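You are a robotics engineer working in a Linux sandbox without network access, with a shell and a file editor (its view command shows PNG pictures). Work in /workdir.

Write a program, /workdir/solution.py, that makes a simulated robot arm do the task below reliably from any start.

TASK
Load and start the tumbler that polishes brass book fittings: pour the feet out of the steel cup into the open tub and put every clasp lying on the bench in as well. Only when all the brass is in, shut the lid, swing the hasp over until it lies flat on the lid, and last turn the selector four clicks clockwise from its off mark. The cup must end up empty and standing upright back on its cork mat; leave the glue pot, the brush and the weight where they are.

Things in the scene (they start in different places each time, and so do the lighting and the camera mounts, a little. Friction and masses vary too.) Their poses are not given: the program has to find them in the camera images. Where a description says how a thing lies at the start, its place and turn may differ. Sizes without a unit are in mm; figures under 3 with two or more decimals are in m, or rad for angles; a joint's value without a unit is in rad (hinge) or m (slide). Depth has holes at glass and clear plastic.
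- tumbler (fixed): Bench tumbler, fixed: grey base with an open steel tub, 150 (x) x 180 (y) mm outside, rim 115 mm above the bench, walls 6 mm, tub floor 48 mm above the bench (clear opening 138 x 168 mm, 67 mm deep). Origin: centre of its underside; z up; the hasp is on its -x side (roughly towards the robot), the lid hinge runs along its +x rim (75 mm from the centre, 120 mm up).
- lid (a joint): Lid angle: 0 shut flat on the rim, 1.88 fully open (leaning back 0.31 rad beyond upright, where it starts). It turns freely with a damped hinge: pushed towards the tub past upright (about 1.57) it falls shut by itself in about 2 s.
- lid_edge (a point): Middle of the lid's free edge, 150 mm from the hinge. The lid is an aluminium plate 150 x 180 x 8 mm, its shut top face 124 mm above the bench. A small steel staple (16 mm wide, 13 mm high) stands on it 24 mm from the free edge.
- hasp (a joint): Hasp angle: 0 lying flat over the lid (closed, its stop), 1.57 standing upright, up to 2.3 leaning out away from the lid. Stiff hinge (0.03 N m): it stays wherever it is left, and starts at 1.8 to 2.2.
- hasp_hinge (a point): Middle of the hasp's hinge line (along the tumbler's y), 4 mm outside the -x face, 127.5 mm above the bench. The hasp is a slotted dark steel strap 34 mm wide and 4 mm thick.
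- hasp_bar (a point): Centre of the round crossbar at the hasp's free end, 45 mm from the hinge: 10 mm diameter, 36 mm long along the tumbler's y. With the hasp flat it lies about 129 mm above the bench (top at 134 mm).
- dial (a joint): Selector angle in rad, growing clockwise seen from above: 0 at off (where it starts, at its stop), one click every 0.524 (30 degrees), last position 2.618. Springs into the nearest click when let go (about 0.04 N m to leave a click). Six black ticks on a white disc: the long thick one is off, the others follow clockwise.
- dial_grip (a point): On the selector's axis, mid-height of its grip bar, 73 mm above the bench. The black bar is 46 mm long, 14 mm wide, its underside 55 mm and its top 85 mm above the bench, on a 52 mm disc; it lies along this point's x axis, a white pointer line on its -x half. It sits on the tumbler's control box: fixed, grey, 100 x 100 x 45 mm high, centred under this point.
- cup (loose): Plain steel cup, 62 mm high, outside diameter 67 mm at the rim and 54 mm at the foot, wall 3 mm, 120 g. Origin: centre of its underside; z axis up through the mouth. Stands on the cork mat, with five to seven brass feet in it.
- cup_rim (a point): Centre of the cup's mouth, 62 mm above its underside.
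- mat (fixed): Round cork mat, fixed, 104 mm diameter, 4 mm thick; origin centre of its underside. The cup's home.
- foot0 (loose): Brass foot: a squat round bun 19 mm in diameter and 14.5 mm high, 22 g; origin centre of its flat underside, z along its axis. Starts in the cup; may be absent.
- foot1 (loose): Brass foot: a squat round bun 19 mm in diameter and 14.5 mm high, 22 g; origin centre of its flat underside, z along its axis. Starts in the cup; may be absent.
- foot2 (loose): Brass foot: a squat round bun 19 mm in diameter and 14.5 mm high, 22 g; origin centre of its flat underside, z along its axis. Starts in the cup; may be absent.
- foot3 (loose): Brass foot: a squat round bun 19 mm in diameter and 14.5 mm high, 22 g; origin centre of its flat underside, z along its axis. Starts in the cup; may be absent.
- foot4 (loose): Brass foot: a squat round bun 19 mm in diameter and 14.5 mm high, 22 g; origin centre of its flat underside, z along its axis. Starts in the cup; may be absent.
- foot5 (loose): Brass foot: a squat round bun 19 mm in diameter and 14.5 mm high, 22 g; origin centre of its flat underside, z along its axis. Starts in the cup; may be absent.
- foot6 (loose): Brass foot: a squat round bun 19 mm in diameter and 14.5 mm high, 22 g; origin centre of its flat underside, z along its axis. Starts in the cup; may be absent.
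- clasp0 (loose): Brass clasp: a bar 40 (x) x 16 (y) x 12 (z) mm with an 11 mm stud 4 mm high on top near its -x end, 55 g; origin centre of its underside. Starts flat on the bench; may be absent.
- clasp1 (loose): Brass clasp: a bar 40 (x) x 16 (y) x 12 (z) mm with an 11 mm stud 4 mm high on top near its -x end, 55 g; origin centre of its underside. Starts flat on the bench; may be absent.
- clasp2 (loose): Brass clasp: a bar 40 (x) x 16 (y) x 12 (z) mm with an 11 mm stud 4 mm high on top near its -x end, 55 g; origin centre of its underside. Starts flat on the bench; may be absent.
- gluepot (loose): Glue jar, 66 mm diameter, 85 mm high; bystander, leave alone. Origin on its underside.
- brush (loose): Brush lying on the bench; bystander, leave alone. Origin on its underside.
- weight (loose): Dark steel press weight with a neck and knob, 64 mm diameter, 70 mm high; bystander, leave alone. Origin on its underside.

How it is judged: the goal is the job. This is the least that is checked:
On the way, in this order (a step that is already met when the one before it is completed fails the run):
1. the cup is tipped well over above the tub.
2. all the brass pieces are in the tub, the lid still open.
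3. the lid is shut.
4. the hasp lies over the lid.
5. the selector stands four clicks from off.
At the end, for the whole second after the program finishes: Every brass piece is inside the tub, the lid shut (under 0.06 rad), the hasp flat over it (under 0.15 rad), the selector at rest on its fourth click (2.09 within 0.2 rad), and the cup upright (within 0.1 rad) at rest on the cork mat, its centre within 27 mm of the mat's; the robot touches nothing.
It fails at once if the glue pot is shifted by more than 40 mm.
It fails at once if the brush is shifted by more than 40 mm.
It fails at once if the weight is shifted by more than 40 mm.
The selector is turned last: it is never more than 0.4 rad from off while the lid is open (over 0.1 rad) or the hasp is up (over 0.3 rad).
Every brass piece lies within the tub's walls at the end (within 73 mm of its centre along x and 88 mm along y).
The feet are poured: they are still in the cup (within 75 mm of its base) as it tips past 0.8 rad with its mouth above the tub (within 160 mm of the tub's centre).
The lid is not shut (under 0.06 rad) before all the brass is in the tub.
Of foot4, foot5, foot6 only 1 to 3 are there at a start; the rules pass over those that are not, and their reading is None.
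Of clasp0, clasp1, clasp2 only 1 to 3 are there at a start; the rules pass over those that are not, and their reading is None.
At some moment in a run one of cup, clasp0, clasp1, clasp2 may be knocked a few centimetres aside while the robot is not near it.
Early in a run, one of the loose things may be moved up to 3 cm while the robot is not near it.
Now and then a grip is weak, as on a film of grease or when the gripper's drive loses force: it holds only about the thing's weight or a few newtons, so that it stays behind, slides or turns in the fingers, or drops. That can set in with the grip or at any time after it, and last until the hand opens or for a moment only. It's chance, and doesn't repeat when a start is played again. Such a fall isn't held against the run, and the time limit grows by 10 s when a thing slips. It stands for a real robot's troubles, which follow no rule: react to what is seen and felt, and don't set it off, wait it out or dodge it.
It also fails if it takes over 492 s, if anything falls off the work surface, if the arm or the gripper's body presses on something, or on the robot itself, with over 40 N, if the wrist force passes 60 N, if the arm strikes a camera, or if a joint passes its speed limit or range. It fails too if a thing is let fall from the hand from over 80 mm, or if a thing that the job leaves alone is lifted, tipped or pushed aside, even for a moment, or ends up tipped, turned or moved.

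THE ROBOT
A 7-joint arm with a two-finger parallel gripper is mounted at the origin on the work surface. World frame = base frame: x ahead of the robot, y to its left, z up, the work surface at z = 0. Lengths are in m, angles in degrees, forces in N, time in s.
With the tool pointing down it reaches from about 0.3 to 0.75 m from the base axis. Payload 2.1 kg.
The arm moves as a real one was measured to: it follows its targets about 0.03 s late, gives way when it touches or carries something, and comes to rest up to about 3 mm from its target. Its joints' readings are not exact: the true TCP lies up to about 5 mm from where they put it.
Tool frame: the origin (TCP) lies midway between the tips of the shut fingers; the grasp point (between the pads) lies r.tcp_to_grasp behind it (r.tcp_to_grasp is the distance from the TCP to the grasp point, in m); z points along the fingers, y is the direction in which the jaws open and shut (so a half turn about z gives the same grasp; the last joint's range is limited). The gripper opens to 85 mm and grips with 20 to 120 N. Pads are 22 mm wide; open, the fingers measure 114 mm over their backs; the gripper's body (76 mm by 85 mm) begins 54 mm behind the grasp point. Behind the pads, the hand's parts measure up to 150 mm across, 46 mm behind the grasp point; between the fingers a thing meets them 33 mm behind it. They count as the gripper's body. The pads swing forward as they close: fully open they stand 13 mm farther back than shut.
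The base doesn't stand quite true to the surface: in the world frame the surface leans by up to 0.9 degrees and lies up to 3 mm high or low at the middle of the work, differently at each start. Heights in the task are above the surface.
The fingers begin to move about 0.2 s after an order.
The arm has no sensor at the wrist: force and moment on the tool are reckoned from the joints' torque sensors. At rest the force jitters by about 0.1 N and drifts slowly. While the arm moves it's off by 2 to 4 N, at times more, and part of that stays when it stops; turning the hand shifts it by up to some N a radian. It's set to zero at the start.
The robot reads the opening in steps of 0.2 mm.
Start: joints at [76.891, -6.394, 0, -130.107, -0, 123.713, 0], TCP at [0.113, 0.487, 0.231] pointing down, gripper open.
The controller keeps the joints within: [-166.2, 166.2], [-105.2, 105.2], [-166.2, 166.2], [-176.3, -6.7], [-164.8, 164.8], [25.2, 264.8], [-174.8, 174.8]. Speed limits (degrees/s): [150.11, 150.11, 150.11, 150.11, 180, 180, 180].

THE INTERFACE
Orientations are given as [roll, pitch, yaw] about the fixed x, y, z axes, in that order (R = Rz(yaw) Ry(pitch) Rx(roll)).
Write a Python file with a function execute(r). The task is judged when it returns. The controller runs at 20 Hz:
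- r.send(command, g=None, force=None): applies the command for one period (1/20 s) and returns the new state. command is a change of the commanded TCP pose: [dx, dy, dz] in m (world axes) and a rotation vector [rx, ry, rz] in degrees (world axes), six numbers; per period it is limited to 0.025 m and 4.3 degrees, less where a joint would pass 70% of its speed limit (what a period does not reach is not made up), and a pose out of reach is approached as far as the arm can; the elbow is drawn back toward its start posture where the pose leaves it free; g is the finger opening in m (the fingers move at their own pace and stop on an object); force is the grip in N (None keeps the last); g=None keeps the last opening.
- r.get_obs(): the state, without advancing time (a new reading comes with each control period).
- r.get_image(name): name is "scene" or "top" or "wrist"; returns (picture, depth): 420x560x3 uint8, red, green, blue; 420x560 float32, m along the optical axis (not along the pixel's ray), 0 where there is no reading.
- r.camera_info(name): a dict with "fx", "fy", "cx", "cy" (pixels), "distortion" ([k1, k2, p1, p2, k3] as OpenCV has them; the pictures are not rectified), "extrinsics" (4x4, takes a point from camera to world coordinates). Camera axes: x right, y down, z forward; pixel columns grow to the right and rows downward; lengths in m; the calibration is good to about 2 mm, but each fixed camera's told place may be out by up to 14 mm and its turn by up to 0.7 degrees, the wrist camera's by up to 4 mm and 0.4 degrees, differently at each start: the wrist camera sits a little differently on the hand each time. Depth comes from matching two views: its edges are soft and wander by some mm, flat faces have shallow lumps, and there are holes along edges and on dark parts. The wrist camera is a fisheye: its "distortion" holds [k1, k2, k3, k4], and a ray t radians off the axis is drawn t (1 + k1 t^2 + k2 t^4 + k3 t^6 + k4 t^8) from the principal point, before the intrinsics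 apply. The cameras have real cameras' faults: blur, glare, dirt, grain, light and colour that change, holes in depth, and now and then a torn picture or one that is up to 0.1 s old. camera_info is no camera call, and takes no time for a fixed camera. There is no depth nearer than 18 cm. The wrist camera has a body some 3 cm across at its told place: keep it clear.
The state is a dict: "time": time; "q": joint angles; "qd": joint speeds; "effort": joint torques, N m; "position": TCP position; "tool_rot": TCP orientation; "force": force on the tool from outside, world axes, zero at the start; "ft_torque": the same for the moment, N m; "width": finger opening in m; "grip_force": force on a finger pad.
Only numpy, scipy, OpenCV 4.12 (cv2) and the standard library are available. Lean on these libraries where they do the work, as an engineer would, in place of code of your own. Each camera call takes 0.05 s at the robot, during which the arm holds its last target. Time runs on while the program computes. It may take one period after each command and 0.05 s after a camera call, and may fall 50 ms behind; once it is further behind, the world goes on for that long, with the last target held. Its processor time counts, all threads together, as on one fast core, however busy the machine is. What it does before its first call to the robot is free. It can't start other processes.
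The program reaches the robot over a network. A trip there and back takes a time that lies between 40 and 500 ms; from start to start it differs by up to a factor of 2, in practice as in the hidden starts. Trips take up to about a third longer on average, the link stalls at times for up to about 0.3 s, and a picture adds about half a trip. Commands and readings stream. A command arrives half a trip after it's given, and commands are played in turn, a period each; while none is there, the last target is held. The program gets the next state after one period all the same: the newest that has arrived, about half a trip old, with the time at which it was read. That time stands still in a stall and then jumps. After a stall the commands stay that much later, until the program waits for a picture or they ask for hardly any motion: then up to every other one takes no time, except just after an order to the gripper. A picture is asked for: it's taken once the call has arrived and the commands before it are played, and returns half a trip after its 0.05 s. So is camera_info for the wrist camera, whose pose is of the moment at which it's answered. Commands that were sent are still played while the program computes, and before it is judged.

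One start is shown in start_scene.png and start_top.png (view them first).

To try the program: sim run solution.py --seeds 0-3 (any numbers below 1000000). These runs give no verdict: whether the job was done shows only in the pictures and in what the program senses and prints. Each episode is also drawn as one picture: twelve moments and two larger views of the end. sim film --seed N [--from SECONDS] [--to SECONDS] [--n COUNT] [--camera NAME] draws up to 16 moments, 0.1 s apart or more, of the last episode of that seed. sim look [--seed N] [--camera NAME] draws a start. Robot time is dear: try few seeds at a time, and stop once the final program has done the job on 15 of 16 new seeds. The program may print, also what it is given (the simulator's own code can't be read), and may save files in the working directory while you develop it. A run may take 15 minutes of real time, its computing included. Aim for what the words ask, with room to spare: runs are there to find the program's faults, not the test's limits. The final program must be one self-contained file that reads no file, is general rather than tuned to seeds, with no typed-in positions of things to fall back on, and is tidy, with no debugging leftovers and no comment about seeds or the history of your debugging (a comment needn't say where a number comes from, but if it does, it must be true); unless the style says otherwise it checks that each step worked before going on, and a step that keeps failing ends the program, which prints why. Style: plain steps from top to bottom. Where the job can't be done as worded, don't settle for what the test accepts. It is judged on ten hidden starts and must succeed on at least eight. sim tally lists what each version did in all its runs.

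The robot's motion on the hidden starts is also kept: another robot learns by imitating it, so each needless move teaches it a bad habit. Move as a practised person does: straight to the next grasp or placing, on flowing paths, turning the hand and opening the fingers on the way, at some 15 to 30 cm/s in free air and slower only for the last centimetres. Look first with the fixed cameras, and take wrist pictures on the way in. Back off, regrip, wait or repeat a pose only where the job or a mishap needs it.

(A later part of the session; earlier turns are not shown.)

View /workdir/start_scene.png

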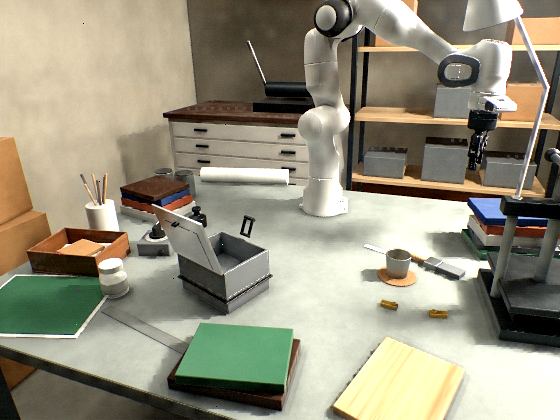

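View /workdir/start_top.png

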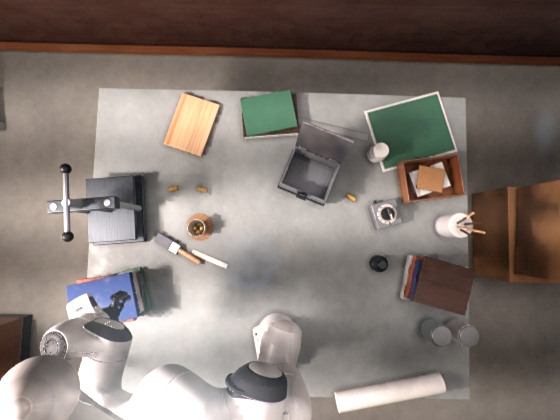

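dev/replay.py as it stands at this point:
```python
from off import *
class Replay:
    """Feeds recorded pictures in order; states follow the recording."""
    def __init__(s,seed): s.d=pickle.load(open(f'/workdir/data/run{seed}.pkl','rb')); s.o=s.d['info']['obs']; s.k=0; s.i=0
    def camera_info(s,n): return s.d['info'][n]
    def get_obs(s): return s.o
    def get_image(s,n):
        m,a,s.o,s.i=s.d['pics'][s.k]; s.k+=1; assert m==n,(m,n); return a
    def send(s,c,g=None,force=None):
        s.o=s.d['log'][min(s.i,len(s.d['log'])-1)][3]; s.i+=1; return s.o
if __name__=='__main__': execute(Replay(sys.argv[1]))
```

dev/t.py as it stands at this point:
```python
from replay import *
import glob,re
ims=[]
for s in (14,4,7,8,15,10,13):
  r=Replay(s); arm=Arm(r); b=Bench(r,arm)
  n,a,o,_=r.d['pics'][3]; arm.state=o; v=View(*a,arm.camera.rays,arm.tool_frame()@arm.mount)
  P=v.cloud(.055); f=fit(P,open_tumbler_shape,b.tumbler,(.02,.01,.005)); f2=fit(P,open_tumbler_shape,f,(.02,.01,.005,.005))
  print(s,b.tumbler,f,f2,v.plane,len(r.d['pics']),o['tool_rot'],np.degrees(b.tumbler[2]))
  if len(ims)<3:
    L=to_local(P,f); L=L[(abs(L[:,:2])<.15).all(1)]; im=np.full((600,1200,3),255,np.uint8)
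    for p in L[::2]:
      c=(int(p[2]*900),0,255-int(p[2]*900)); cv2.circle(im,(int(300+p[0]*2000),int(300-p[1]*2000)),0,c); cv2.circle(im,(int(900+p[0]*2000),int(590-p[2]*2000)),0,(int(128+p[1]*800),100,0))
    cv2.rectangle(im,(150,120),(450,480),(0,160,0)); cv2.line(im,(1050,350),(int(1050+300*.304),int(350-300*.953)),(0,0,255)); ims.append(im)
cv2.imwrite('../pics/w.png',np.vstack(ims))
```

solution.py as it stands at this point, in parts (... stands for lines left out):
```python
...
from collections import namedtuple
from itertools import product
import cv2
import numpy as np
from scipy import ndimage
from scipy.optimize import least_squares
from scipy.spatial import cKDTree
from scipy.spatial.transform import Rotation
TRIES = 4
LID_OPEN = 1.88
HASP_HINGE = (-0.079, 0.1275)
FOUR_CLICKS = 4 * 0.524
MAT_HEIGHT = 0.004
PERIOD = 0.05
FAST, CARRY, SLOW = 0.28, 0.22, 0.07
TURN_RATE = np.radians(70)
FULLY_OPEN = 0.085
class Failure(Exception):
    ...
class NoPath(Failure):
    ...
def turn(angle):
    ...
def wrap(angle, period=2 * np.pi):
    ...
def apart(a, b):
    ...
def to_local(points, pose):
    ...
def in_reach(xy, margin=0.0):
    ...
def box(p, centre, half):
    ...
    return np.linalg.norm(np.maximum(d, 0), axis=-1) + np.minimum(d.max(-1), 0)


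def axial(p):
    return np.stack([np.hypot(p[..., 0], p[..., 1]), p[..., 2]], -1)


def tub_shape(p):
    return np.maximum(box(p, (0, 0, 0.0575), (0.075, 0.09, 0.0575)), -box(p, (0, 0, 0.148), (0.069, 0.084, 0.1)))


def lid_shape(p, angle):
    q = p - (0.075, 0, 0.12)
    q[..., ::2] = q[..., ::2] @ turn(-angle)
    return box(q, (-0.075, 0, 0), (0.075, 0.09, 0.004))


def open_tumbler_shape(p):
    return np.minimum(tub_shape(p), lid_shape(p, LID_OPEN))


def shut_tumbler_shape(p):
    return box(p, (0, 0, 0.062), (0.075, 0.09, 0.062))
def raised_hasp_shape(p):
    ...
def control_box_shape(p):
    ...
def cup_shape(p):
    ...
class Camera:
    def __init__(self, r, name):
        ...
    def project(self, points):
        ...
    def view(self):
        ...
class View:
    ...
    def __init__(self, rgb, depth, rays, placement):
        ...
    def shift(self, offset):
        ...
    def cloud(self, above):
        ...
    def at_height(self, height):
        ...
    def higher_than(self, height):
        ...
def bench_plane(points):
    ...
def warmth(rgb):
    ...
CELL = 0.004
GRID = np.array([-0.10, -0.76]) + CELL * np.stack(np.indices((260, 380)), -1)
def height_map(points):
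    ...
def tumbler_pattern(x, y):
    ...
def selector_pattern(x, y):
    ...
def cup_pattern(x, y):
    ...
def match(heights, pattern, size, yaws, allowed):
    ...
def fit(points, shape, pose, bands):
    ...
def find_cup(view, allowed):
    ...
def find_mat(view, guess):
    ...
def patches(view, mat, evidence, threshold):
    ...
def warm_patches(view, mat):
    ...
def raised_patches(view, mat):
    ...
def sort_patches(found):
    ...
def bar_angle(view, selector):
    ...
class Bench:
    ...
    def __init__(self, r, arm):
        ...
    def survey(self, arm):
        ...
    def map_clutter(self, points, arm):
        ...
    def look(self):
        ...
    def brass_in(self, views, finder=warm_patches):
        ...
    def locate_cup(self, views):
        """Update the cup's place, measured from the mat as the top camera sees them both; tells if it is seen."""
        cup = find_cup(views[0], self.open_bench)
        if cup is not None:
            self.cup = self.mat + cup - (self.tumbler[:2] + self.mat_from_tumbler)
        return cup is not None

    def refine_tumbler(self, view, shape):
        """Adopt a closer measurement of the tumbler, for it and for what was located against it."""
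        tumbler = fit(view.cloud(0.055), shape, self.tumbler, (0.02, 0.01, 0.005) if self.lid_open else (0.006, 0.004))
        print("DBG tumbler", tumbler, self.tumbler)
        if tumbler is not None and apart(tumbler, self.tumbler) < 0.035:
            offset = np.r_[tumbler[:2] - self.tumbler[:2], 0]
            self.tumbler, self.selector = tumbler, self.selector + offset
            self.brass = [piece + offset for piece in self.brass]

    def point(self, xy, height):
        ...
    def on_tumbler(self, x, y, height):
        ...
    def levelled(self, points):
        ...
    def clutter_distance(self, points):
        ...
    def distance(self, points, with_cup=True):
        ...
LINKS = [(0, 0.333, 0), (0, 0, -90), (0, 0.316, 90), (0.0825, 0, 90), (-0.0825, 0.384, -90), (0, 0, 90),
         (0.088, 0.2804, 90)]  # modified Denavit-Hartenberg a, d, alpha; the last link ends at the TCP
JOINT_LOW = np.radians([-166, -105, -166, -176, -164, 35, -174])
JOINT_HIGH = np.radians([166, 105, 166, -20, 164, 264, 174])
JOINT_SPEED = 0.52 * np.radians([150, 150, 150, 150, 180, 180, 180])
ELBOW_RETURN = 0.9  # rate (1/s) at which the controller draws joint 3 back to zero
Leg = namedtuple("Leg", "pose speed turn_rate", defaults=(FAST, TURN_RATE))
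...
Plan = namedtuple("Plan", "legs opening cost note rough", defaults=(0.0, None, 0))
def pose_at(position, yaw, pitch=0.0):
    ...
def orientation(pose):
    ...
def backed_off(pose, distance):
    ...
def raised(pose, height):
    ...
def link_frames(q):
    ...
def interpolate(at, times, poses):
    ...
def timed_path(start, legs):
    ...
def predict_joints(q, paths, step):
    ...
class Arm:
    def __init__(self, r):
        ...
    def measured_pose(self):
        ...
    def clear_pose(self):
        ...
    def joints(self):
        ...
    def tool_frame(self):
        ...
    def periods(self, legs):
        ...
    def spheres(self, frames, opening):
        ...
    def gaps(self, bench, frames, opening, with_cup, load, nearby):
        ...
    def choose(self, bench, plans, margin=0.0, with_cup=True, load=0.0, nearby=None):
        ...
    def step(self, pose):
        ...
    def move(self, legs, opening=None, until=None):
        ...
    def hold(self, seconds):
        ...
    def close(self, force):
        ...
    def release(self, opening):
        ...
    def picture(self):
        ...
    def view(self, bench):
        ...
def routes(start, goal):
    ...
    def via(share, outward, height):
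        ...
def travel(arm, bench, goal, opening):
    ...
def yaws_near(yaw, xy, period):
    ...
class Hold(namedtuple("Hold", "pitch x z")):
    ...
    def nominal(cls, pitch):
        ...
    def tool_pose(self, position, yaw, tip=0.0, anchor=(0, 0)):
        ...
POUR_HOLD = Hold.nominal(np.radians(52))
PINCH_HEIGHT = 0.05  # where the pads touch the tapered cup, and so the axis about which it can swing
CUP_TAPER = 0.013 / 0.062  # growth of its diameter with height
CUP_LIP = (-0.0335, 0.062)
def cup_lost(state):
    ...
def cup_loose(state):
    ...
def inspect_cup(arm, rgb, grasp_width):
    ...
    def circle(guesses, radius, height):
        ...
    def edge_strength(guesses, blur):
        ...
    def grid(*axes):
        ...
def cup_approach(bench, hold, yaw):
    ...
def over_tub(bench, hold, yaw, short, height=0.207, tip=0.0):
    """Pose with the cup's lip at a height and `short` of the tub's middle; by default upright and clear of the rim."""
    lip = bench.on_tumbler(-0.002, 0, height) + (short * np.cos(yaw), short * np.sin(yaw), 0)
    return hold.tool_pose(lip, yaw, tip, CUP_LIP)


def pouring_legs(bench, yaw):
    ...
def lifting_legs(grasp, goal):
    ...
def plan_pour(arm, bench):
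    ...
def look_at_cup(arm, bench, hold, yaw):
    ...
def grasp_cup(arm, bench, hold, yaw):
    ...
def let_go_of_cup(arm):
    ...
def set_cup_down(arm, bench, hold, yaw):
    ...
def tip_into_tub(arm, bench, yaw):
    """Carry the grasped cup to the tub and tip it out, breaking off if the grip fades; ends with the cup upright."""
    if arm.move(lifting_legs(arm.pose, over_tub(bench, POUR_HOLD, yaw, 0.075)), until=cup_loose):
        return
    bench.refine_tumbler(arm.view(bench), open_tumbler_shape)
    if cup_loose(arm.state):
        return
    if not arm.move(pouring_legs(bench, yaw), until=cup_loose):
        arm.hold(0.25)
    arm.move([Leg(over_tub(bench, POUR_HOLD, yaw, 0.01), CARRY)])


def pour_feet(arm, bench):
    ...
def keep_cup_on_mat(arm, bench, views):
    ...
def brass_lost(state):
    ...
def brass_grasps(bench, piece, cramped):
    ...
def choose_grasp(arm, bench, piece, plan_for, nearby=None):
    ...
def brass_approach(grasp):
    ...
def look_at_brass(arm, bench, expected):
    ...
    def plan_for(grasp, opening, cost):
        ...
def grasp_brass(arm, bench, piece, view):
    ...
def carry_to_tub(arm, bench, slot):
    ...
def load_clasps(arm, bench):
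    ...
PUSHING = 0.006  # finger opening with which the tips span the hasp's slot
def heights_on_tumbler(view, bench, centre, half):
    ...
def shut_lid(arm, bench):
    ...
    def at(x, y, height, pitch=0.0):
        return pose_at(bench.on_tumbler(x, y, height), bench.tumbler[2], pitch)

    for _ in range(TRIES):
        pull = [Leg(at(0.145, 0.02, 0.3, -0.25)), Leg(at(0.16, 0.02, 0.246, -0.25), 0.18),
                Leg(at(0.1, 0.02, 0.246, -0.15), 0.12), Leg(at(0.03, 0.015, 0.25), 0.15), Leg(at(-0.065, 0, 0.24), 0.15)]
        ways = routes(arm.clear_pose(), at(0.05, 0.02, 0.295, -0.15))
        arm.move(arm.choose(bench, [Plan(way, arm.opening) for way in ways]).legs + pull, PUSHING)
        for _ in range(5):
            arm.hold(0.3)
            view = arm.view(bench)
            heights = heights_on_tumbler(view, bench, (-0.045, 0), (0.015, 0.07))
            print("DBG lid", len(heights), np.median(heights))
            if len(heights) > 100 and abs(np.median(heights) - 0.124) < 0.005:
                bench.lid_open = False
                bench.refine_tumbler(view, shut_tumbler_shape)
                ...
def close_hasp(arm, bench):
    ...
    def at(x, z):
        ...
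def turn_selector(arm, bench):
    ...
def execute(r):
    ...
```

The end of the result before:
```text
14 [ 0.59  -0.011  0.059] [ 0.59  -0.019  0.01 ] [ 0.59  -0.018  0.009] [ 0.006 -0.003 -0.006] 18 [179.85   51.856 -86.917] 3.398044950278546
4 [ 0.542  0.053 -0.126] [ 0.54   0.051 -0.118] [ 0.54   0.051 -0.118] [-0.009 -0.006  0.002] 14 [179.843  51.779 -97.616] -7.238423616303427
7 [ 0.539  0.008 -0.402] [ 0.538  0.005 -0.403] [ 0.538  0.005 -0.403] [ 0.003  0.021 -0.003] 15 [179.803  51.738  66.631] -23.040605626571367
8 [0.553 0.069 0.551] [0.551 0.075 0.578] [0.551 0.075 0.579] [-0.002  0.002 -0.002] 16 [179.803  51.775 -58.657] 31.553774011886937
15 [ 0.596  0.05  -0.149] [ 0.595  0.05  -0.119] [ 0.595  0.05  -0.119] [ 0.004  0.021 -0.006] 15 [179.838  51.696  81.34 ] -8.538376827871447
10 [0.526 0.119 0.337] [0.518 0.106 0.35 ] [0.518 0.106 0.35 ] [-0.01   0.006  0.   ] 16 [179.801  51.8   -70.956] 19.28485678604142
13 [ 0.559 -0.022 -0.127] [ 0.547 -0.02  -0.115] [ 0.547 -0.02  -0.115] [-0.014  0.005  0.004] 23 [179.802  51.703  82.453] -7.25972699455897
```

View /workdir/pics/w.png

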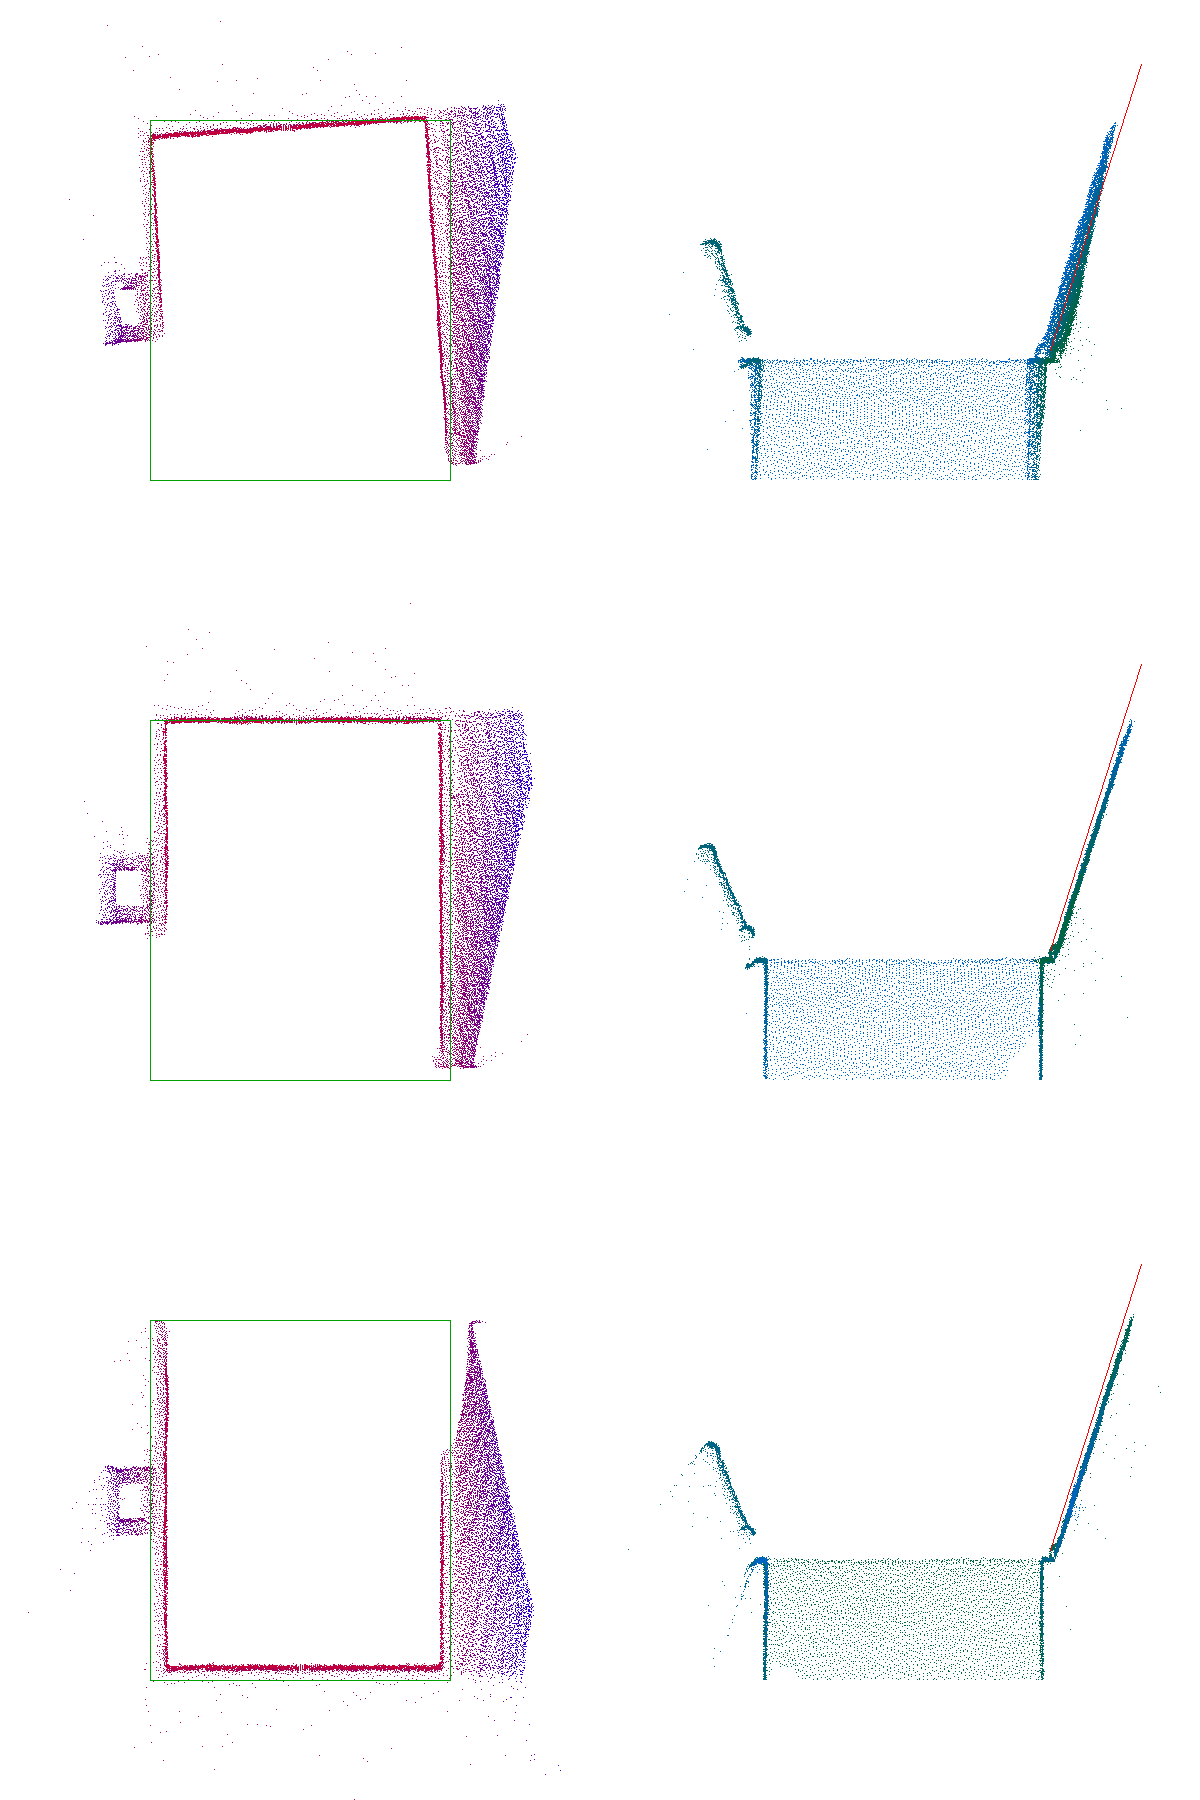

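```bash
cd /workdir; python3 - <<'E'
s=open('solution.py').read()
def rep(a,b):
    global s
    assert s.count(a)==1,(s.count(a),a); s=s.replace(a,b)
def between(a,b,new):
    global s
    i=s.index(a); j=s.index(b,i) if b else len(s); s=s[:i]+new+s[j:]
between("def tub_shape","def open_tumbler_shape",'''def inner_wall_shape(p):
    return box(p[..., :2], 0, (0.069, 0.084))


def tub_shape(p):
    hollow = np.maximum(inner_wall_shape(p), 0.048 - p[..., 2])
    return np.maximum(box(p, (0, 0, 0.0575), (0.075, 0.09, 0.0575)), -hollow)


def open_lid_shape(p):
    q = p - (0.075, 0, 0.12)
    q[..., ::2] = q[..., ::2] @ turn(-LID_OPEN)
    return box(q, (-0.075, 0, 0), (0.075, 0.09, 0.004))


''')
rep("lid_shape(p, LID_OPEN))","open_lid_shape(p))")
between("    def refine_tumbler","        print(\"DBG tumbler",'''    def refine_tumbler(self, view):
        """Adopt the wrist camera's measurement of the tumbler, for it and for what was located against it."""
        points = view.cloud(0.058)
        if self.lid_open:
            tumbler = fit(points[points[:, 2] < 0.108], inner_wall_shape, self.tumbler, (0.025, 0.01, 0.004))
        else:
            tumbler = fit(points, shut_tumbler_shape, self.tumbler, (0.006, 0.004))
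''')
rep("refine_tumbler(arm.view(bench), open_tumbler_shape)","refine_tumbler(arm.view(bench))")
rep("refine_tumbler(view, shut_tumbler_shape)","refine_tumbler(view)")
rep("bench.on_tumbler(-0.002, 0, height)","bench.on_tumbler(0, 0, height)")
open('solution.py','w').write(s)
E
cd dev; export OMP_NUM_THREADS=1 OPENBLAS_NUM_THREADS=1; cat > t.py <<'E'
from replay import *
import glob,re
S.print=lambda *a:None
for f in sorted(glob.glob('../data/run*.pkl')):
  s=re.findall(r'\d+',f)[0]; r=Replay(s); arm=Arm(r); b=Bench(r,arm); t0=b.tumbler
  def view(k):
    n,a,o,_=r.d['pics'][k]; arm.state=o; return View(*a,arm.camera.rays,arm.tool_frame()@arm.mount)
  v=view(3); b.refine_tumbler(v); t1=b.tumbler; P=v.cloud(.058); P=P[P[:,2]<.108]; d=inner_wall_shape(to_local(P,t1)); d=d[abs(d)<.012]
  ks=[k for k,p in enumerate(r.d['pics']) if p[0]=='wrist' and abs(p[2]['width']-.006)<.001 and p[2]['position'][2]>.22]
  if ks: b.lid_open=False; b.refine_tumbler(view(ks[-1]))
  u=np.array([1e3,1e3,57.3]); print(s,(t1-t0)*u,(b.tumbler-t1)*u,len(d),np.percentile(abs(d),(50,90))*1e3)
E
python3 t.py; cd ..; cat solution.py
```

```text
0 [-3.432  2.091  0.711] [ 3.109  0.306 -0.179] 10311 [0.414 1.083]
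1 [ 2.934 -6.213  0.452] [-4.134 -0.439  0.349] 9919 [0.408 1.016]
10 [-8.513 -6.411  0.893] [ 7.928 -1.761 -0.024] 9390 [0.386 1.006]
11 [ 4.682  6.405 -1.576] [5.185 1.205 0.322] 9276 [0.343 0.921]
12 [-5.475 -5.989  1.282] [ 2.149  1.477 -0.113] 9369 [0.371 0.927]
13 [-11.132  -4.418   0.566] [4.208 2.887 0.285] 10323 [0.398 1.034]
14 [-0.941 -5.43   0.976] [ 2.742 -0.818 -0.024] 9942 [0.349 0.901]
15 [ 1.175 -0.834  1.826] [-3.745 -6.343 -0.337] 10518 [0.436 1.061]
16 [-1.203  4.269  0.235] [5.368 1.162 0.207] 9850 [0.347 0.958]
2 [-6.149 -3.537  0.497] [ 2.999 -1.336  0.135] 10400 [0.426 1.052]
3 [-6.502  7.096  0.477] [0. 0. 0.] 10478 [0.424 1.082]
4 [0.373 3.419 0.562] [ 2.064 -2.874  0.139] 9828 [0.39 0.97]
5 [-8.827 11.738 -0.837] [-1.428 -2.419  0.169] 8862 [0.411 1.041]
6 [-8.264  5.492 -0.544] [2.564 0.51  0.079] 9310 [0.39  1.015]
7 [ 0.843 -3.331 -0.09 ] [-1.315  2.184  0.423] 9667 [0.417 1.069]
8 [-9.385  7.344  1.631] [2.736 0.364 0.178] 10293 [0.367 0.983]
9 [-5.146 -2.04   0.205] [-0.202 -0.305  0.068] 9580 [0.403 0.996]
"""Load the tumbler with the brass, shut and latch its lid, and turn the selector four clicks.

Lengths are in m and angles in rad. A tool pose is [x, y, z, roll, pitch, yaw] of the TCP, with
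roll and pitch counted from pointing straight down. A thing's pose is [x, y, yaw] on the bench.
"""
from collections import namedtuple
from itertools import product

import cv2
import numpy as np
from scipy import ndimage
from scipy.optimize import least_squares
from scipy.spatial import cKDTree
from scipy.spatial.transform import Rotation

TRIES = 4
LID_OPEN = 1.88
HASP_HINGE = (-0.079, 0.1275)
FOUR_CLICKS = 4 * 0.524
MAT_HEIGHT = 0.004

PERIOD = 0.05
FAST, CARRY, SLOW = 0.28, 0.22, 0.07
TURN_RATE = np.radians(70)
FULLY_OPEN = 0.085


class Failure(Exception):
    """A step that cannot be completed."""


class NoPath(Failure):
    """None of the movements considered is clear."""


# ---------------------------------------------------------------- shapes

def turn(angle):
    return np.array([[np.cos(angle), -np.sin(angle)], [np.sin(angle), np.cos(angle)]])


def wrap(angle, period=2 * np.pi):
    return (angle + period / 2) % period - period / 2


def apart(a, b):
    return np.linalg.norm(a[..., :2] - b[..., :2], axis=-1)


def to_local(points, pose):
    return np.concatenate([(points[..., :2] - pose[:2]) @ turn(pose[2]), points[..., 2:]], -1)


def in_reach(xy, margin=0.0):
    radius = np.linalg.norm(xy[..., :2], axis=-1)
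    return (radius > 0.26 - margin) & (radius < 0.79 + margin) & (xy[..., 0] > 0.15)


def box(p, centre, half):
    """Signed distance to a box; the shapes below are signed distances in their own frames too."""
    d = abs(p - centre) - half
    return np.linalg.norm(np.maximum(d, 0), axis=-1) + np.minimum(d.max(-1), 0)


def axial(p):
    return np.stack([np.hypot(p[..., 0], p[..., 1]), p[..., 2]], -1)


def inner_wall_shape(p):
    return box(p[..., :2], 0, (0.069, 0.084))


def tub_shape(p):
    hollow = np.maximum(inner_wall_shape(p), 0.048 - p[..., 2])
    return np.maximum(box(p, (0, 0, 0.0575), (0.075, 0.09, 0.0575)), -hollow)


def open_lid_shape(p):
    q = p - (0.075, 0, 0.12)
    q[..., ::2] = q[..., ::2] @ turn(-LID_OPEN)
    return box(q, (-0.075, 0, 0), (0.075, 0.09, 0.004))


def open_tumbler_shape(p):
    return np.minimum(tub_shape(p), open_lid_shape(p))


def shut_tumbler_shape(p):
    return box(p, (0, 0, 0.062), (0.075, 0.09, 0.062))


def raised_hasp_shape(p):
    return box(p, (-0.096, 0, 0.15), (0.016, 0.018, 0.027))


def control_box_shape(p):
    return box(p, (0, 0, 0.0225), (0.05, 0.05, 0.0225))


def cup_shape(p):
    q = axial(p)
    q[..., 0] -= 0.0255 + (q[..., 1] - MAT_HEIGHT) * 0.0065 / 0.062
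    return box(q, (0, 0.031 + MAT_HEIGHT), (0.0015, 0.031))


# ---------------------------------------------------------------- vision

class Camera:
    def __init__(self, r, name):
        self.r, self.name = r, name
        info = r.camera_info(name)
        self.placement = np.array(info["extrinsics"])
        self.matrix = np.array([[info["fx"], 0, info["cx"]], [0, info["fy"], info["cy"]], [0, 0, 1.0]])
        self.distortion = np.array(info["distortion"], float)
        lens = cv2.fisheye if name == "wrist" else cv2
        pixels = np.stack(np.indices((420, 560))[::-1], -1).reshape(-1, 1, 2).astype(float)
        xy = lens.undistortPoints(pixels, self.matrix, self.distortion).reshape(420, 560, 2)
        self.rays = np.dstack([xy, np.ones((420, 560))]).astype(np.float32)

    def project(self, points):
        """Fisheye pixels of points in the camera's frame."""
        radius = np.hypot(points[..., :1], points[..., 1:2]) + 1e-9
        angle = np.arctan2(radius, points[..., 2:])
        angle = angle * np.polyval([*self.distortion[::-1], 1], angle ** 2)
        return points[..., :2] / radius * angle * self.matrix.diagonal()[:2] + self.matrix[:2, 2]

    def view(self):
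        return View(*self.r.get_image(self.name), self.rays, self.placement)


class View:
    """A picture with its pixels as points whose z is the height above the bench."""

    def __init__(self, rgb, depth, rays, placement):
        self.rgb, self.valid = rgb, depth > 0
        self.eye = placement[:3, 3].copy()
        self.rays = cv2.transform(rays, placement[:3, :3])
        sample = (self.rays[::4, ::4] * depth[::4, ::4, None] + self.eye)[self.valid[::4, ::4]]
        self.plane = bench_plane(sample)
        self.eye[2] -= self.eye[:2] @ self.plane[:2] + self.plane[2]
        self.rays[..., 2] -= self.rays[..., :2] @ self.plane[:2]
        self.points = self.rays * depth[..., None] + self.eye.astype(np.float32)

    def shift(self, offset):
        self.eye[:2] += offset
        self.points[..., :2] += offset

    def cloud(self, above):
        return self.points[self.valid & (self.points[..., 2] > above)].astype(float)

    def at_height(self, height):
        """Where each pixel's ray meets a level plane."""
        return self.eye[:2] + self.rays[..., :2] * ((height - self.eye[2]) / np.minimum(self.rays[..., 2:], -1e-3))

    def higher_than(self, height):
        return self.valid & (self.points[..., 2] > height)


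def bench_plane(points):
    """Coefficients of z = a x + b y + c."""
    points = points[in_reach(points, 0.06) & (abs(points[:, 2]) < 0.035)]
    if len(points) < 200:
        return np.zeros(3)
    terms = np.c_[points[:, :2], np.ones(len(points))]
    plane = np.array([0, 0, np.median(points[:, 2])])
    for band in (0.012, 0.007, 0.004, 0.003):
        near = abs(points[:, 2] - terms @ plane) < band
        plane = np.linalg.lstsq(terms[near], points[near, 2], rcond=None)[0]
    return plane


def warmth(rgb):
    """How yellow or orange each pixel is, whatever its brightness."""
    red, green, blue = cv2.split(cv2.GaussianBlur(rgb.astype(np.float32), (0, 0), 0.9) + 15)
    return np.log(np.minimum(red, 1.5 * green) * green / blue ** 2) / 2


CELL = 0.004
GRID = np.array([-0.10, -0.76]) + CELL * np.stack(np.indices((260, 380)), -1)


def height_map(points):
    """Highest point in each cell of GRID; -1 where nothing was seen."""
    index = np.round((points[:, :2] - GRID[0, 0]) / CELL).astype(int)
    inside = ((index >= 0) & (index < GRID.shape[:2])).all(1)
    heights = np.full(GRID.shape[:2], -1, np.float32)
    np.maximum.at(heights, tuple(index[inside].T), points[inside, 2].astype(np.float32))
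    return np.where(heights == -1, cv2.dilate(heights, np.ones((2, 2))), heights)


def tumbler_pattern(x, y):
    """Regions seen from above, each with the range of heights expected in it."""
    return [((abs(x) < 0.06) & (abs(y) < 0.075), 0.035, 0.062),
            ((abs(x - 0.098) < 0.018) & (abs(y) < 0.085), 0.13, 0.28),
            ((abs(x) < 0.075) & (abs(y) < 0.09) & ((x < -0.066) | (abs(y) > 0.081)), 0.07, 0.13)]


def selector_pattern(x, y):
    radius, square = np.hypot(x, y), np.maximum(abs(x), abs(y))
    return [((square < 0.046) & (radius > 0.028), 0.034, 0.058), (radius < 0.008, 0.065, 0.1),
            ((square > 0.058) & (square < 0.07), -2, 0.02)]


def cup_pattern(x, y):
    radius = np.hypot(x, y)
    return [((radius > 0.026) & (radius < 0.034), 0.035, 0.075), (radius < 0.016, -0.005, 0.042),
            ((radius > 0.042) & (radius < 0.055), -2, 0.02)]


def match(heights, pattern, size, yaws, allowed):
    """The pose at which a pattern suits the height map best, and the share of it that does."""
    window = ndimage.find_objects(allowed.astype(int))[0]
    n = int(size / CELL)
    window = tuple(slice(max(s.start - n, 0), s.stop + n) for s in window)
    heights, allowed, grid = heights[window], allowed[window], GRID[window]
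    offsets = CELL * (np.stack(np.indices((2 * n + 1,) * 2), -1) - n)
    best, best_score = None, -1
    for yaw in yaws:
        score = allowed * np.mean([
            cv2.filter2D(np.float32((heights > low) & (heights < high)), -1, np.float32(region / region.sum()))
            for region, low, high in pattern(*np.moveaxis(offsets @ turn(yaw), -1, 0))], axis=0)
        if score.max() > best_score:
            best, best_score = np.r_[grid.reshape(-1, 2)[score.argmax()], yaw], score.max()
    return best, best_score


def fit(points, shape, pose, bands):
    """Refine a pose on the points within ever narrower bands of the shape; None if there are too few."""
    points = points[apart(points, pose) < 0.2]
    points = points[::len(points) // 12000 + 1]
    for band in bands:
        near = points[abs(shape(to_local(points, pose))) < band]
        if len(near) < 40:
            return None
        near = near[::len(near) // 1200 + 1]
        pose = least_squares(lambda v: shape(to_local(near, v)), pose, loss="soft_l1", f_scale=0.002,
                             x_scale=[1, 1, 10], max_nfev=12).x
    return pose


def find_cup(view, allowed):
    """Centre of the upright cup within the allowed cells of GRID, or None."""
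    pose, score = match(height_map(view.cloud(-0.02)), cup_pattern, 0.06, [0], allowed)
    pose = fit(view.cloud(0.03), cup_shape, pose, (0.01, 0.005)) if score > 0.78 else None
    return None if pose is None else pose[:2]


def find_mat(view, guess):
    """Centre of the cork-coloured disc near a place."""
    xy = view.at_height(MAT_HEIGHT)
    bare = (apart(xy, guess) < 0.11) & view.valid & ~view.higher_than(0.008)
    stride = bare.sum() // 5000 + 1
    xy, colour = xy[bare][::stride], warmth(view.rgb)[bare][::stride]
    if len(xy) < 200:
        return guess[:2]
    bench, cork = np.percentile(colour, (30, 95))
    is_cork = np.clip((colour - bench) / (0.7 * (cork - bench) + 1e-6), 0, 1)
    centre = guess[:2]
    for blur in (0.02, 0.003):
        centre = least_squares(lambda c: np.clip(0.5 + (0.052 - apart(xy, c)) / (2 * blur), 0, 1) - is_cork, centre).x
    return centre


def patches(view, mat, evidence, threshold):
    """Low patches on the bench in which a measure passes a threshold.

    Yields each as its pixels' places, its height, and how far it stands out from its surroundings.
    """
    xy = view.at_height(0.007)
    low = ~view.higher_than(0.033) & (apart(xy, mat) > 0.056)
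    labels, _ = ndimage.label((evidence > threshold) & low & in_reach(xy, 0.1))
    for label, window in enumerate(ndimage.find_objects(labels), 1):
        patch = labels[window] == label
        if patch.sum() < 12 or np.median(view.rgb[window][patch, 0]) < 30:
            continue
        peak = np.percentile(evidence[window][patch], 90)
        patch &= evidence[window] > 0.45 * peak
        places, heights = xy[window][patch], view.points[window][patch & view.valid[window], 2]
        around = tuple(slice(max(part.start - 60, 0), part.stop + 60, 2) for part in window)
        ring = low[around] & (abs(apart(xy[around], places.mean(0)) - 0.04) < 0.008)
        background = np.percentile(np.r_[evidence[around][ring], 0], 90)
        yield places, np.median(heights) if len(heights) > 5 else 0.01, (peak - 1.5 * background) / threshold


def warm_patches(view, mat):
    colour = warmth(view.rgb)
    small = cv2.resize(colour, None, fx=0.125, fy=0.125, interpolation=cv2.INTER_AREA)
    return patches(view, mat, colour - cv2.resize(ndimage.median_filter(small, 13), colour.shape[::-1]), 0.17)


def raised_patches(view, mat):
    """For a close view in which glare has bleached the colours."""
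    return patches(view, mat, cv2.medianBlur(view.points[..., 2] * view.valid, 5), 0.006)


def sort_patches(found):
    """Split patches into the poses of those with a clasp's or a foot's size and the places covered by larger ones.

    The poses have their yaw along the length; the most fully seen come first.
    """
    pieces, larger = [], [np.zeros((1, 2))]
    for patch, height, contrast in found:
        spread, axes = np.linalg.eigh(np.cov(patch.T))
        width, length = np.sqrt(12 * np.maximum(spread, 0))
        if length > 0.06:
            larger.append(patch)
        elif 0.0115 < width < 0.034 and 0.0045 < height < 0.018 and contrast > 1.55:
            pieces.append((length / width, np.r_[patch.mean(0), np.arctan2(axes[1, 1], axes[0, 1])]))
    return [pose for _, pose in sorted(pieces, key=lambda piece: -piece[0])], np.vstack(larger)


def bar_angle(view, selector):
    """Direction of the selector's grip bar (modulo a half turn), or None."""
    points = view.cloud(0.068)
    xy = points[(apart(points, selector) < 0.03) & (points[:, 2] < 0.095), :2]
    if len(xy) < 15:
        return None
    axes = np.linalg.eigh(np.cov(xy.T))[1]
    return np.arctan2(axes[1, 1], axes[0, 1])


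class Bench:
    """Where things are, as last seen."""

    def __init__(self, r, arm):
        self.cameras = [Camera(r, "top"), Camera(r, "scene")]
        self.plane = np.zeros(3)
        self.lid_open = self.hasp_raised = True
        for _ in range(TRIES):
            if self.survey(arm):
                return
        raise Failure("the fixed cameras do not show the tumbler, the selector and the cup")

    def survey(self, arm):
        views = top, scene = [camera.view() for camera in self.cameras]
        heights = height_map(top.cloud(-0.02))
        tumbler, score = match(heights, tumbler_pattern, 0.15, np.radians(range(-70, 71, 10)), in_reach(GRID, -0.05))
        from_top = fit(top.cloud(0.055), open_tumbler_shape, tumbler, (0.015, 0.01))
        from_scene = fit(scene.cloud(0.055), open_tumbler_shape, tumbler, (0.03, 0.015, 0.008))
        if score < 0.7 or from_top is None or from_scene is None:
            return False

        # The tumbler is the landmark that brings all cameras into agreement.
        self.tumbler = (from_top + from_scene) / 2
        self.landmarks = [from_top[:2], from_scene[:2]]
        for view, landmark in zip(views, self.landmarks):
            view.shift(self.tumbler[:2] - landmark)

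        free = in_reach(GRID) & (apart(GRID, self.tumbler) > 0.11)
        self.selector, score = match(height_map(top.cloud(-0.02)), selector_pattern, 0.1,
< truncated lines 368-835 >
...  plans.append(Plan(legs, 0.066, 3 * abs(skew), (yaw, pour_yaw), rough=len(way)))
    return arm.choose(bench, plans, with_cup=False).note


def look_at_cup(arm, bench, hold, yaw):
    """Move in over the cup and measure it and the mat; tells whether it stands about where expected."""
    travel(arm, bench, cup_approach(bench, hold, yaw)[0], FULLY_OPEN)
    view = arm.view(bench)
    expected, cup = bench.cup, find_cup(view, bench.open_bench & (apart(GRID, bench.cup) < 0.15))
    if cup is None:
        if not any(bench.locate_cup(bench.look()) for _ in range(TRIES)):
            raise Failure("the cup is not standing upright anywhere on the bench")
        return False
    bench.cup = cup
    mat = find_mat(view, bench.mat)
    if apart(mat, bench.mat) < 0.035:
        bench.mat = mat
    bench.mat_top = bench.point(bench.mat, MAT_HEIGHT)
    print("DBG cup", cup, expected, "mat", bench.mat)
    return apart(cup, expected) < 0.04


def grasp_cup(arm, bench, hold, yaw):
    """Close the fingers on the cup; tells whether they hold it."""
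    arm.move(cup_approach(bench, hold, yaw)[1])
    width = arm.close(110)
    print("DBG width", width, arm.state["grip_force"])
    if 0.052 < width < 0.072 and not cup_loose(arm.state):
        return True
    let_go_of_cup(arm)
    return False


def let_go_of_cup(arm):
    arm.release(FULLY_OPEN)
    arm.exit = [Leg(raised(backed_off(arm.pose, 0.06), 0.035), 0.18)]


def set_cup_down(arm, bench, hold, yaw):
    """Carry the cup to the middle of the mat and release it there."""
    plans = []
    for change in np.radians([0, -20, 20, -45, 45, -90, 90, -135, 135]):
        place = hold.tool_pose(bench.mat_top + (0, 0, 0.001), yaw + change)
        down = [Leg(leg.pose, CARRY) for leg in lifting_legs(place, arm.clear_pose())[1::-1]] + [Leg(place, 0.6 * SLOW)]
        plans.append(Plan(down, 0.07, abs(change)))
    arm.move(arm.choose(bench, plans, with_cup=False).legs, until=cup_lost)
    let_go_of_cup(arm)
    bench.cup = bench.mat


def tip_into_tub(arm, bench, yaw):
    """Carry the grasped cup to the tub and tip it out, breaking off if the grip fades; ends with the cup upright."""
    if arm.move(lifting_legs(arm.pose, over_tub(bench, POUR_HOLD, yaw, 0.075)), until=cup_loose):
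        return
    bench.refine_tumbler(arm.view(bench))
    if cup_loose(arm.state):
        return
    if not arm.move(pouring_legs(bench, yaw), until=cup_loose):
        arm.hold(0.25)
    arm.move([Leg(over_tub(bench, POUR_HOLD, yaw, 0.01), CARRY)])


def pour_feet(arm, bench):
    """Empty the cup into the tub and stand it back on the mat."""
    for _ in range(2 * TRIES):
        yaw, pour_yaw = plan_pour(arm, bench)
        if not look_at_cup(arm, bench, POUR_HOLD, yaw) or not grasp_cup(arm, bench, POUR_HOLD, yaw):
            continue
        grasp_width = arm.state["width"]
        tip_into_tub(arm, bench, pour_yaw)
        rgb, _ = arm.picture()
        if cup_lost(arm.state):
            print("The cup slipped out of the fingers.")
            let_go_of_cup(arm)
            continue
        hold, feet_remain = inspect_cup(arm, rgb, grasp_width)
        if apart(arm.pose, bench.tumbler) < 0.12:
            arm.exit = [Leg(over_tub(bench, hold, pour_yaw, 0.075), CARRY)]
        set_cup_down(arm, bench, hold, yaw)
        if not feet_remain:
            print("The feet are poured.")
            return
        print("There are still feet in the cup.")
    raise Failure("the feet could not be poured into the tub")


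def keep_cup_on_mat(arm, bench, views):
    """Put the cup back unless the fixed cameras show it standing in the middle of the mat."""
    hold = Hold.nominal(np.radians(20))
    seen = bench.locate_cup(views)
    print("DBG cup check", (bench.cup - bench.mat) * 1e3)
    for _ in range(TRIES):
        if seen and apart(bench.cup, bench.mat) < 0.017:
            return
        print("The cup is not in the middle of the mat.")
        plans = []
        for yaw in yaws_near(0, bench.cup, np.pi / 6):
            look, approach = cup_approach(bench, hold, yaw)
            place = hold.tool_pose(bench.mat_top, yaw)
            plans.append(Plan([Leg(look), *approach, Leg(place)], FULLY_OPEN, note=yaw, rough=1))
        yaw = arm.choose(bench, plans, with_cup=False).note
        seen = look_at_cup(arm, bench, hold, yaw)
        if seen and apart(bench.cup, bench.mat) > 0.012 and grasp_cup(arm, bench, hold, yaw):
            arm.exit = [Leg(raised(arm.pose, 0.02), SLOW)]
            set_cup_down(arm, bench, hold, yaw)
            seen = look_at_cup(arm, bench, hold, yaw)
    raise Failure("the cup could not be put back on its mat")


# ---------------------------------------------------------------- the clasps

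def brass_lost(state):
    return state["width"] < 0.007


def brass_grasps(bench, piece, cramped):
    """Ways to grip a piece as (pose, opening, cost): across it and upright is best."""
    pitches, rolls, skews = (0, -0.25, 0.25), [0], [0]
    if cramped:
        pitches, rolls, skews = np.linspace(-0.6, 0.6, 9), (0, -0.2, 0.2), (0, -0.3, 0.3)
    grasps = []
    for (quarter, opening), pitch, roll, skew in product(((0, 0.038), (1, 0.058)), pitches, rolls, skews):
        tip = bench.point(piece, 0.003 + 0.008 * abs(pitch) + 0.4 * opening * abs(roll))
        cost = 4 * quarter + 5 * abs(pitch) + 20 * abs(roll) + 6 * abs(skew)
        grasps += [(np.r_[tip, roll, pitch, yaw], opening, cost)
                   for yaw in yaws_near(piece[2] + quarter * np.pi / 2 + skew, piece, np.pi)]
    return grasps


def choose_grasp(arm, bench, piece, plan_for, nearby=None):
    """The best of the plans made from the plain grasps or, if none is well clear, from the slanted ones."""
    try:
        return arm.choose(bench, [plan_for(*g) for g in brass_grasps(bench, piece, False)], 0.008, nearby=nearby)
    except NoPath:
        return arm.choose(bench, [plan_for(*g) for g in brass_grasps(bench, piece, True)], -0.002, nearby=nearby)


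def brass_approach(grasp):
    return [Leg(backed_off(grasp, 0.025), CARRY), Leg(grasp, SLOW)]


def look_at_brass(arm, bench, expected):
    """Move in over the place of a piece; returns its pose as the wrist camera sees it, or None, and the view."""
    def plan_for(grasp, opening, cost):
        look = backed_off(grasp, 0.12)
        eye = look[:3] + orientation(look).apply(arm.mount[:3, 3])
        hidden = bench.distance(np.linspace(grasp[:3], eye, 20)).min() < 0.012
        return Plan([Leg(look), *brass_approach(grasp)], opening, cost + 10 * hidden, look, rough=1)

    plan = choose_grasp(arm, bench, expected, plan_for)
    travel(arm, bench, plan.note, plan.opening)
    view = arm.view(bench)
    for finder, within in ((warm_patches, 0.11), (raised_patches, 0.03)):
        seen = [piece for piece in bench.brass_in([view], finder) if apart(piece, expected) < within]
        print("DBG brass", expected, seen)
        if seen:
            return min(seen, key=lambda piece: apart(piece, expected)), view
    return None, view


def grasp_brass(arm, bench, piece, view):
    """Close the fingers on a piece, keeping off whatever else the view shows; tells whether they hold it."""
    solid = ndimage.binary_erosion(view.higher_than(0.008), np.ones((3, 3)))
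    others = view.points[::2, ::2][solid[::2, ::2]]
    others = others[box(to_local(others, piece), 0, (0.022, 0.012, 0.02)) > 0.004]
    plan = choose_grasp(arm, bench, piece, lambda grasp, opening, cost: Plan(brass_approach(grasp), opening, cost),
                        cKDTree(others))
    arm.move(plan.legs, plan.opening)
    arm.close(50)
    print("DBG width", arm.state["width"], arm.state["grip_force"], arm.pose)
    arm.exit = [Leg(backed_off(arm.pose, 0.02), 1.5 * SLOW), Leg(backed_off(arm.pose, 0.12))]
    return not brass_lost(arm.state)


def carry_to_tub(arm, bench, slot):
    """Lower the held piece into the tub and let go; returns None, or the place at which it slipped out before."""
    opening = arm.state["width"] + 0.014
    plans = []
    for skew in (0, -0.35, 0.35, -0.7, 0.7):
        for yaw in yaws_near(bench.tumbler[2] + skew, bench.tumbler, np.pi):
            drop = pose_at(bench.on_tumbler(0, slot, 0.083), yaw)
            plans += [Plan([*way, Leg(drop, 0.15)], opening) for way in routes(arm.clear_pose(), raised(drop, 0.08))]
    lost = arm.move(arm.choose(bench, plans, load=0.02).legs, until=brass_lost)
    if not lost:
        arm.release(opening)
    if not lost or apart(arm.pose, bench.tumbler) < 0.1:
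        arm.exit = [Leg(raised(arm.pose, max(0.165 - arm.pose[2], 0.01)))]
    return lost["position"][:2] if lost else None


def load_clasps(arm, bench):
    """Put all the brass on the bench into the tub; returns the fixed cameras' views of the cleared bench."""
    in_vain = []
    for count in range(4 * TRIES):
        if not bench.brass:
            views = bench.look()
            bench.brass = [piece for piece in bench.brass_in(views) if sum(apart(piece, p) < 0.02 for p in in_vain) < 2]
            print("DBG relook", bench.brass)
            if not bench.brass:
                return views
        bench.brass.sort(key=lambda piece: -apart(piece, arm.pose))
        expected = bench.brass.pop()
        piece, view = look_at_brass(arm, bench, expected)
        if piece is None:
            in_vain.append(expected)
            continue
        bench.brass = [other for other in bench.brass if apart(other, piece) > 0.02]
        if not grasp_brass(arm, bench, piece, view):
            print("The fingers missed a piece of brass.")
            bench.brass.append(piece)
            continue
        lost_at = carry_to_tub(arm, bench, (0, -0.02, 0.02)[count % 3])
        if lost_at is None:
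            print("A piece of brass is in the tub.")
            continue
        print("A piece of brass slipped out of the fingers.")
        if apart(lost_at, piece) < 0.04:
            bench.brass.append(piece)
        else:
            bench.brass = bench.brass_in(bench.look())
    raise Failure("brass is still lying on the bench")


# ---------------------------------------------------------------- lid, hasp and selector

PUSHING = 0.006  # finger opening with which the tips span the hasp's slot


def heights_on_tumbler(view, bench, centre, half):
    """Heights of the points seen over a rectangle of the tumbler."""
    points = to_local(view.cloud(0.03), bench.tumbler)
    return points[(abs(points[:, :2] - centre) < half).all(1), 2]


def shut_lid(arm, bench):
    """Reach over the open lid, draw it forward past upright and watch it settle."""
    def at(x, y, height, pitch=0.0):
        return pose_at(bench.on_tumbler(x, y, height), bench.tumbler[2], pitch)

    for _ in range(TRIES):
        pull = [Leg(at(0.145, 0.02, 0.3, -0.25)), Leg(at(0.16, 0.02, 0.246, -0.25), 0.18),
                Leg(at(0.1, 0.02, 0.246, -0.15), 0.12), Leg(at(0.03, 0.015, 0.25), 0.15), Leg(at(-0.065, 0, 0.24), 0.15)]
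        ways = routes(arm.clear_pose(), at(0.05, 0.02, 0.295, -0.15))
        arm.move(arm.choose(bench, [Plan(way, arm.opening) for way in ways]).legs + pull, PUSHING)
        for _ in range(5):
            arm.hold(0.3)
            view = arm.view(bench)
            heights = heights_on_tumbler(view, bench, (-0.045, 0), (0.015, 0.07))
            print("DBG lid", len(heights), np.median(heights))
            if len(heights) > 100 and abs(np.median(heights) - 0.124) < 0.005:
                bench.lid_open = False
                bench.refine_tumbler(view)
                return
    raise Failure("the lid does not shut")


def close_hasp(arm, bench):
    """Push the hasp over with the fingertips and press its crossbar down onto the lid."""
    def at(x, z):
        return pose_at(bench.on_tumbler(HASP_HINGE[0] + x, 0, HASP_HINGE[1] + z), bench.tumbler[2])

    for attempt in range(TRIES):
        # The tips rise with the crossbar and stay on it: lower down they would hook into the slot.
        arm.move([Leg(at(-0.045, 0.075), CARRY), Leg(at(-0.058, 0.027), 0.15), Leg(at(-0.038, 0.028), 0.11),
                  Leg(at(-0.015, 0.039), 0.11), Leg(at(0.015, 0.039), 0.11), Leg(at(0.034, 0.035), 0.09),
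                  Leg(at(0.046, 0.018), SLOW), Leg(at(0.048, 0.004 - 0.0015 * attempt), 0.035)], PUSHING)
        arm.hold(0.1)
        arm.move([Leg(at(0.04, 0.085))])
        view = arm.view(bench)
        lid = np.median(heights_on_tumbler(view, bench, (-0.045, 0), (0.02, 0.08)))
        bar = heights_on_tumbler(view, bench, (-0.034, 0), (0.007, 0.016)) - lid
        raised_part = heights_on_tumbler(view, bench, (-0.07, 0), (0.05, 0.025)) - lid > 0.017
        print("DBG hasp", lid, len(bar), np.percentile(bar, (50, 85)), raised_part.sum())
        if raised_part.sum() < 40 and (len(bar) < 30 or np.percentile(bar, 85) < 0.0145):
            bench.hasp_raised = False
            return
    raise Failure("the hasp does not lie flat")


def turn_selector(arm, bench):
    """Grip the selector's bar and turn it until it stands four clicks clockwise from where it was."""
    opening = 0.058  # clears the bar whichever way it points
    clockwise = np.array([0, 0, 0, 0, 0, -1.0])
    plans = []
    for yaw in yaws_near(bench.bar, bench.selector, np.pi):
        look = pose_at(bench.point(bench.selector, 0.15), yaw)
        plans += [Plan([*way, Leg(look + FOUR_CLICKS * clockwise)], opening, note=way) for way in routes(arm.clear_pose(), look)]
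    arm.move(arm.choose(bench, plans).note, opening)

    off = None
    for _ in range(2 * TRIES):
        view = arm.view(bench)
        selector = fit(view.cloud(0.012), control_box_shape, bench.selector, (0.015, 0.008, 0.004))
        bar = None if selector is None else bar_angle(view, selector)
        print("DBG selector", selector, bench.selector, bar, bench.bar)
        if bar is None:
            continue
        bench.selector = selector
        if off is None:
            off = arm.pose[5] + wrap(bar - arm.pose[5], np.pi)
        turned = wrap(off - bar - 1.31, np.pi) + 1.31
        print("DBG turned", turned)
        if abs(turned - FOUR_CLICKS) < 0.2:
            return
        grip = pose_at(bench.point(selector, 0.063), off - turned)
        arm.move([Leg(raised(grip, 0.035), CARRY), Leg(grip, 1.3 * SLOW)])
        print("DBG width", arm.close(25), arm.state["grip_force"])
        arm.move([Leg(grip + (FOUR_CLICKS - turned) * clockwise, turn_rate=0.85 * TURN_RATE)])
        arm.release(opening)
        arm.move([Leg(raised(arm.pose, 0.087))])
    raise Failure("the selector does not reach its fourth click")


def execute(r):
    try:
        arm = Arm(r)
        bench = Bench(r, arm)
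        pour_feet(arm, bench)
        views = load_clasps(arm, bench)
        keep_cup_on_mat(arm, bench, views)
        shut_lid(arm, bench)
        close_hasp(arm, bench)
        turn_selector(arm, bench)
        keep_cup_on_mat(arm, bench, bench.look())
        print("Done.")
    except Failure as failure:
        print("Stopped:", failure)
```

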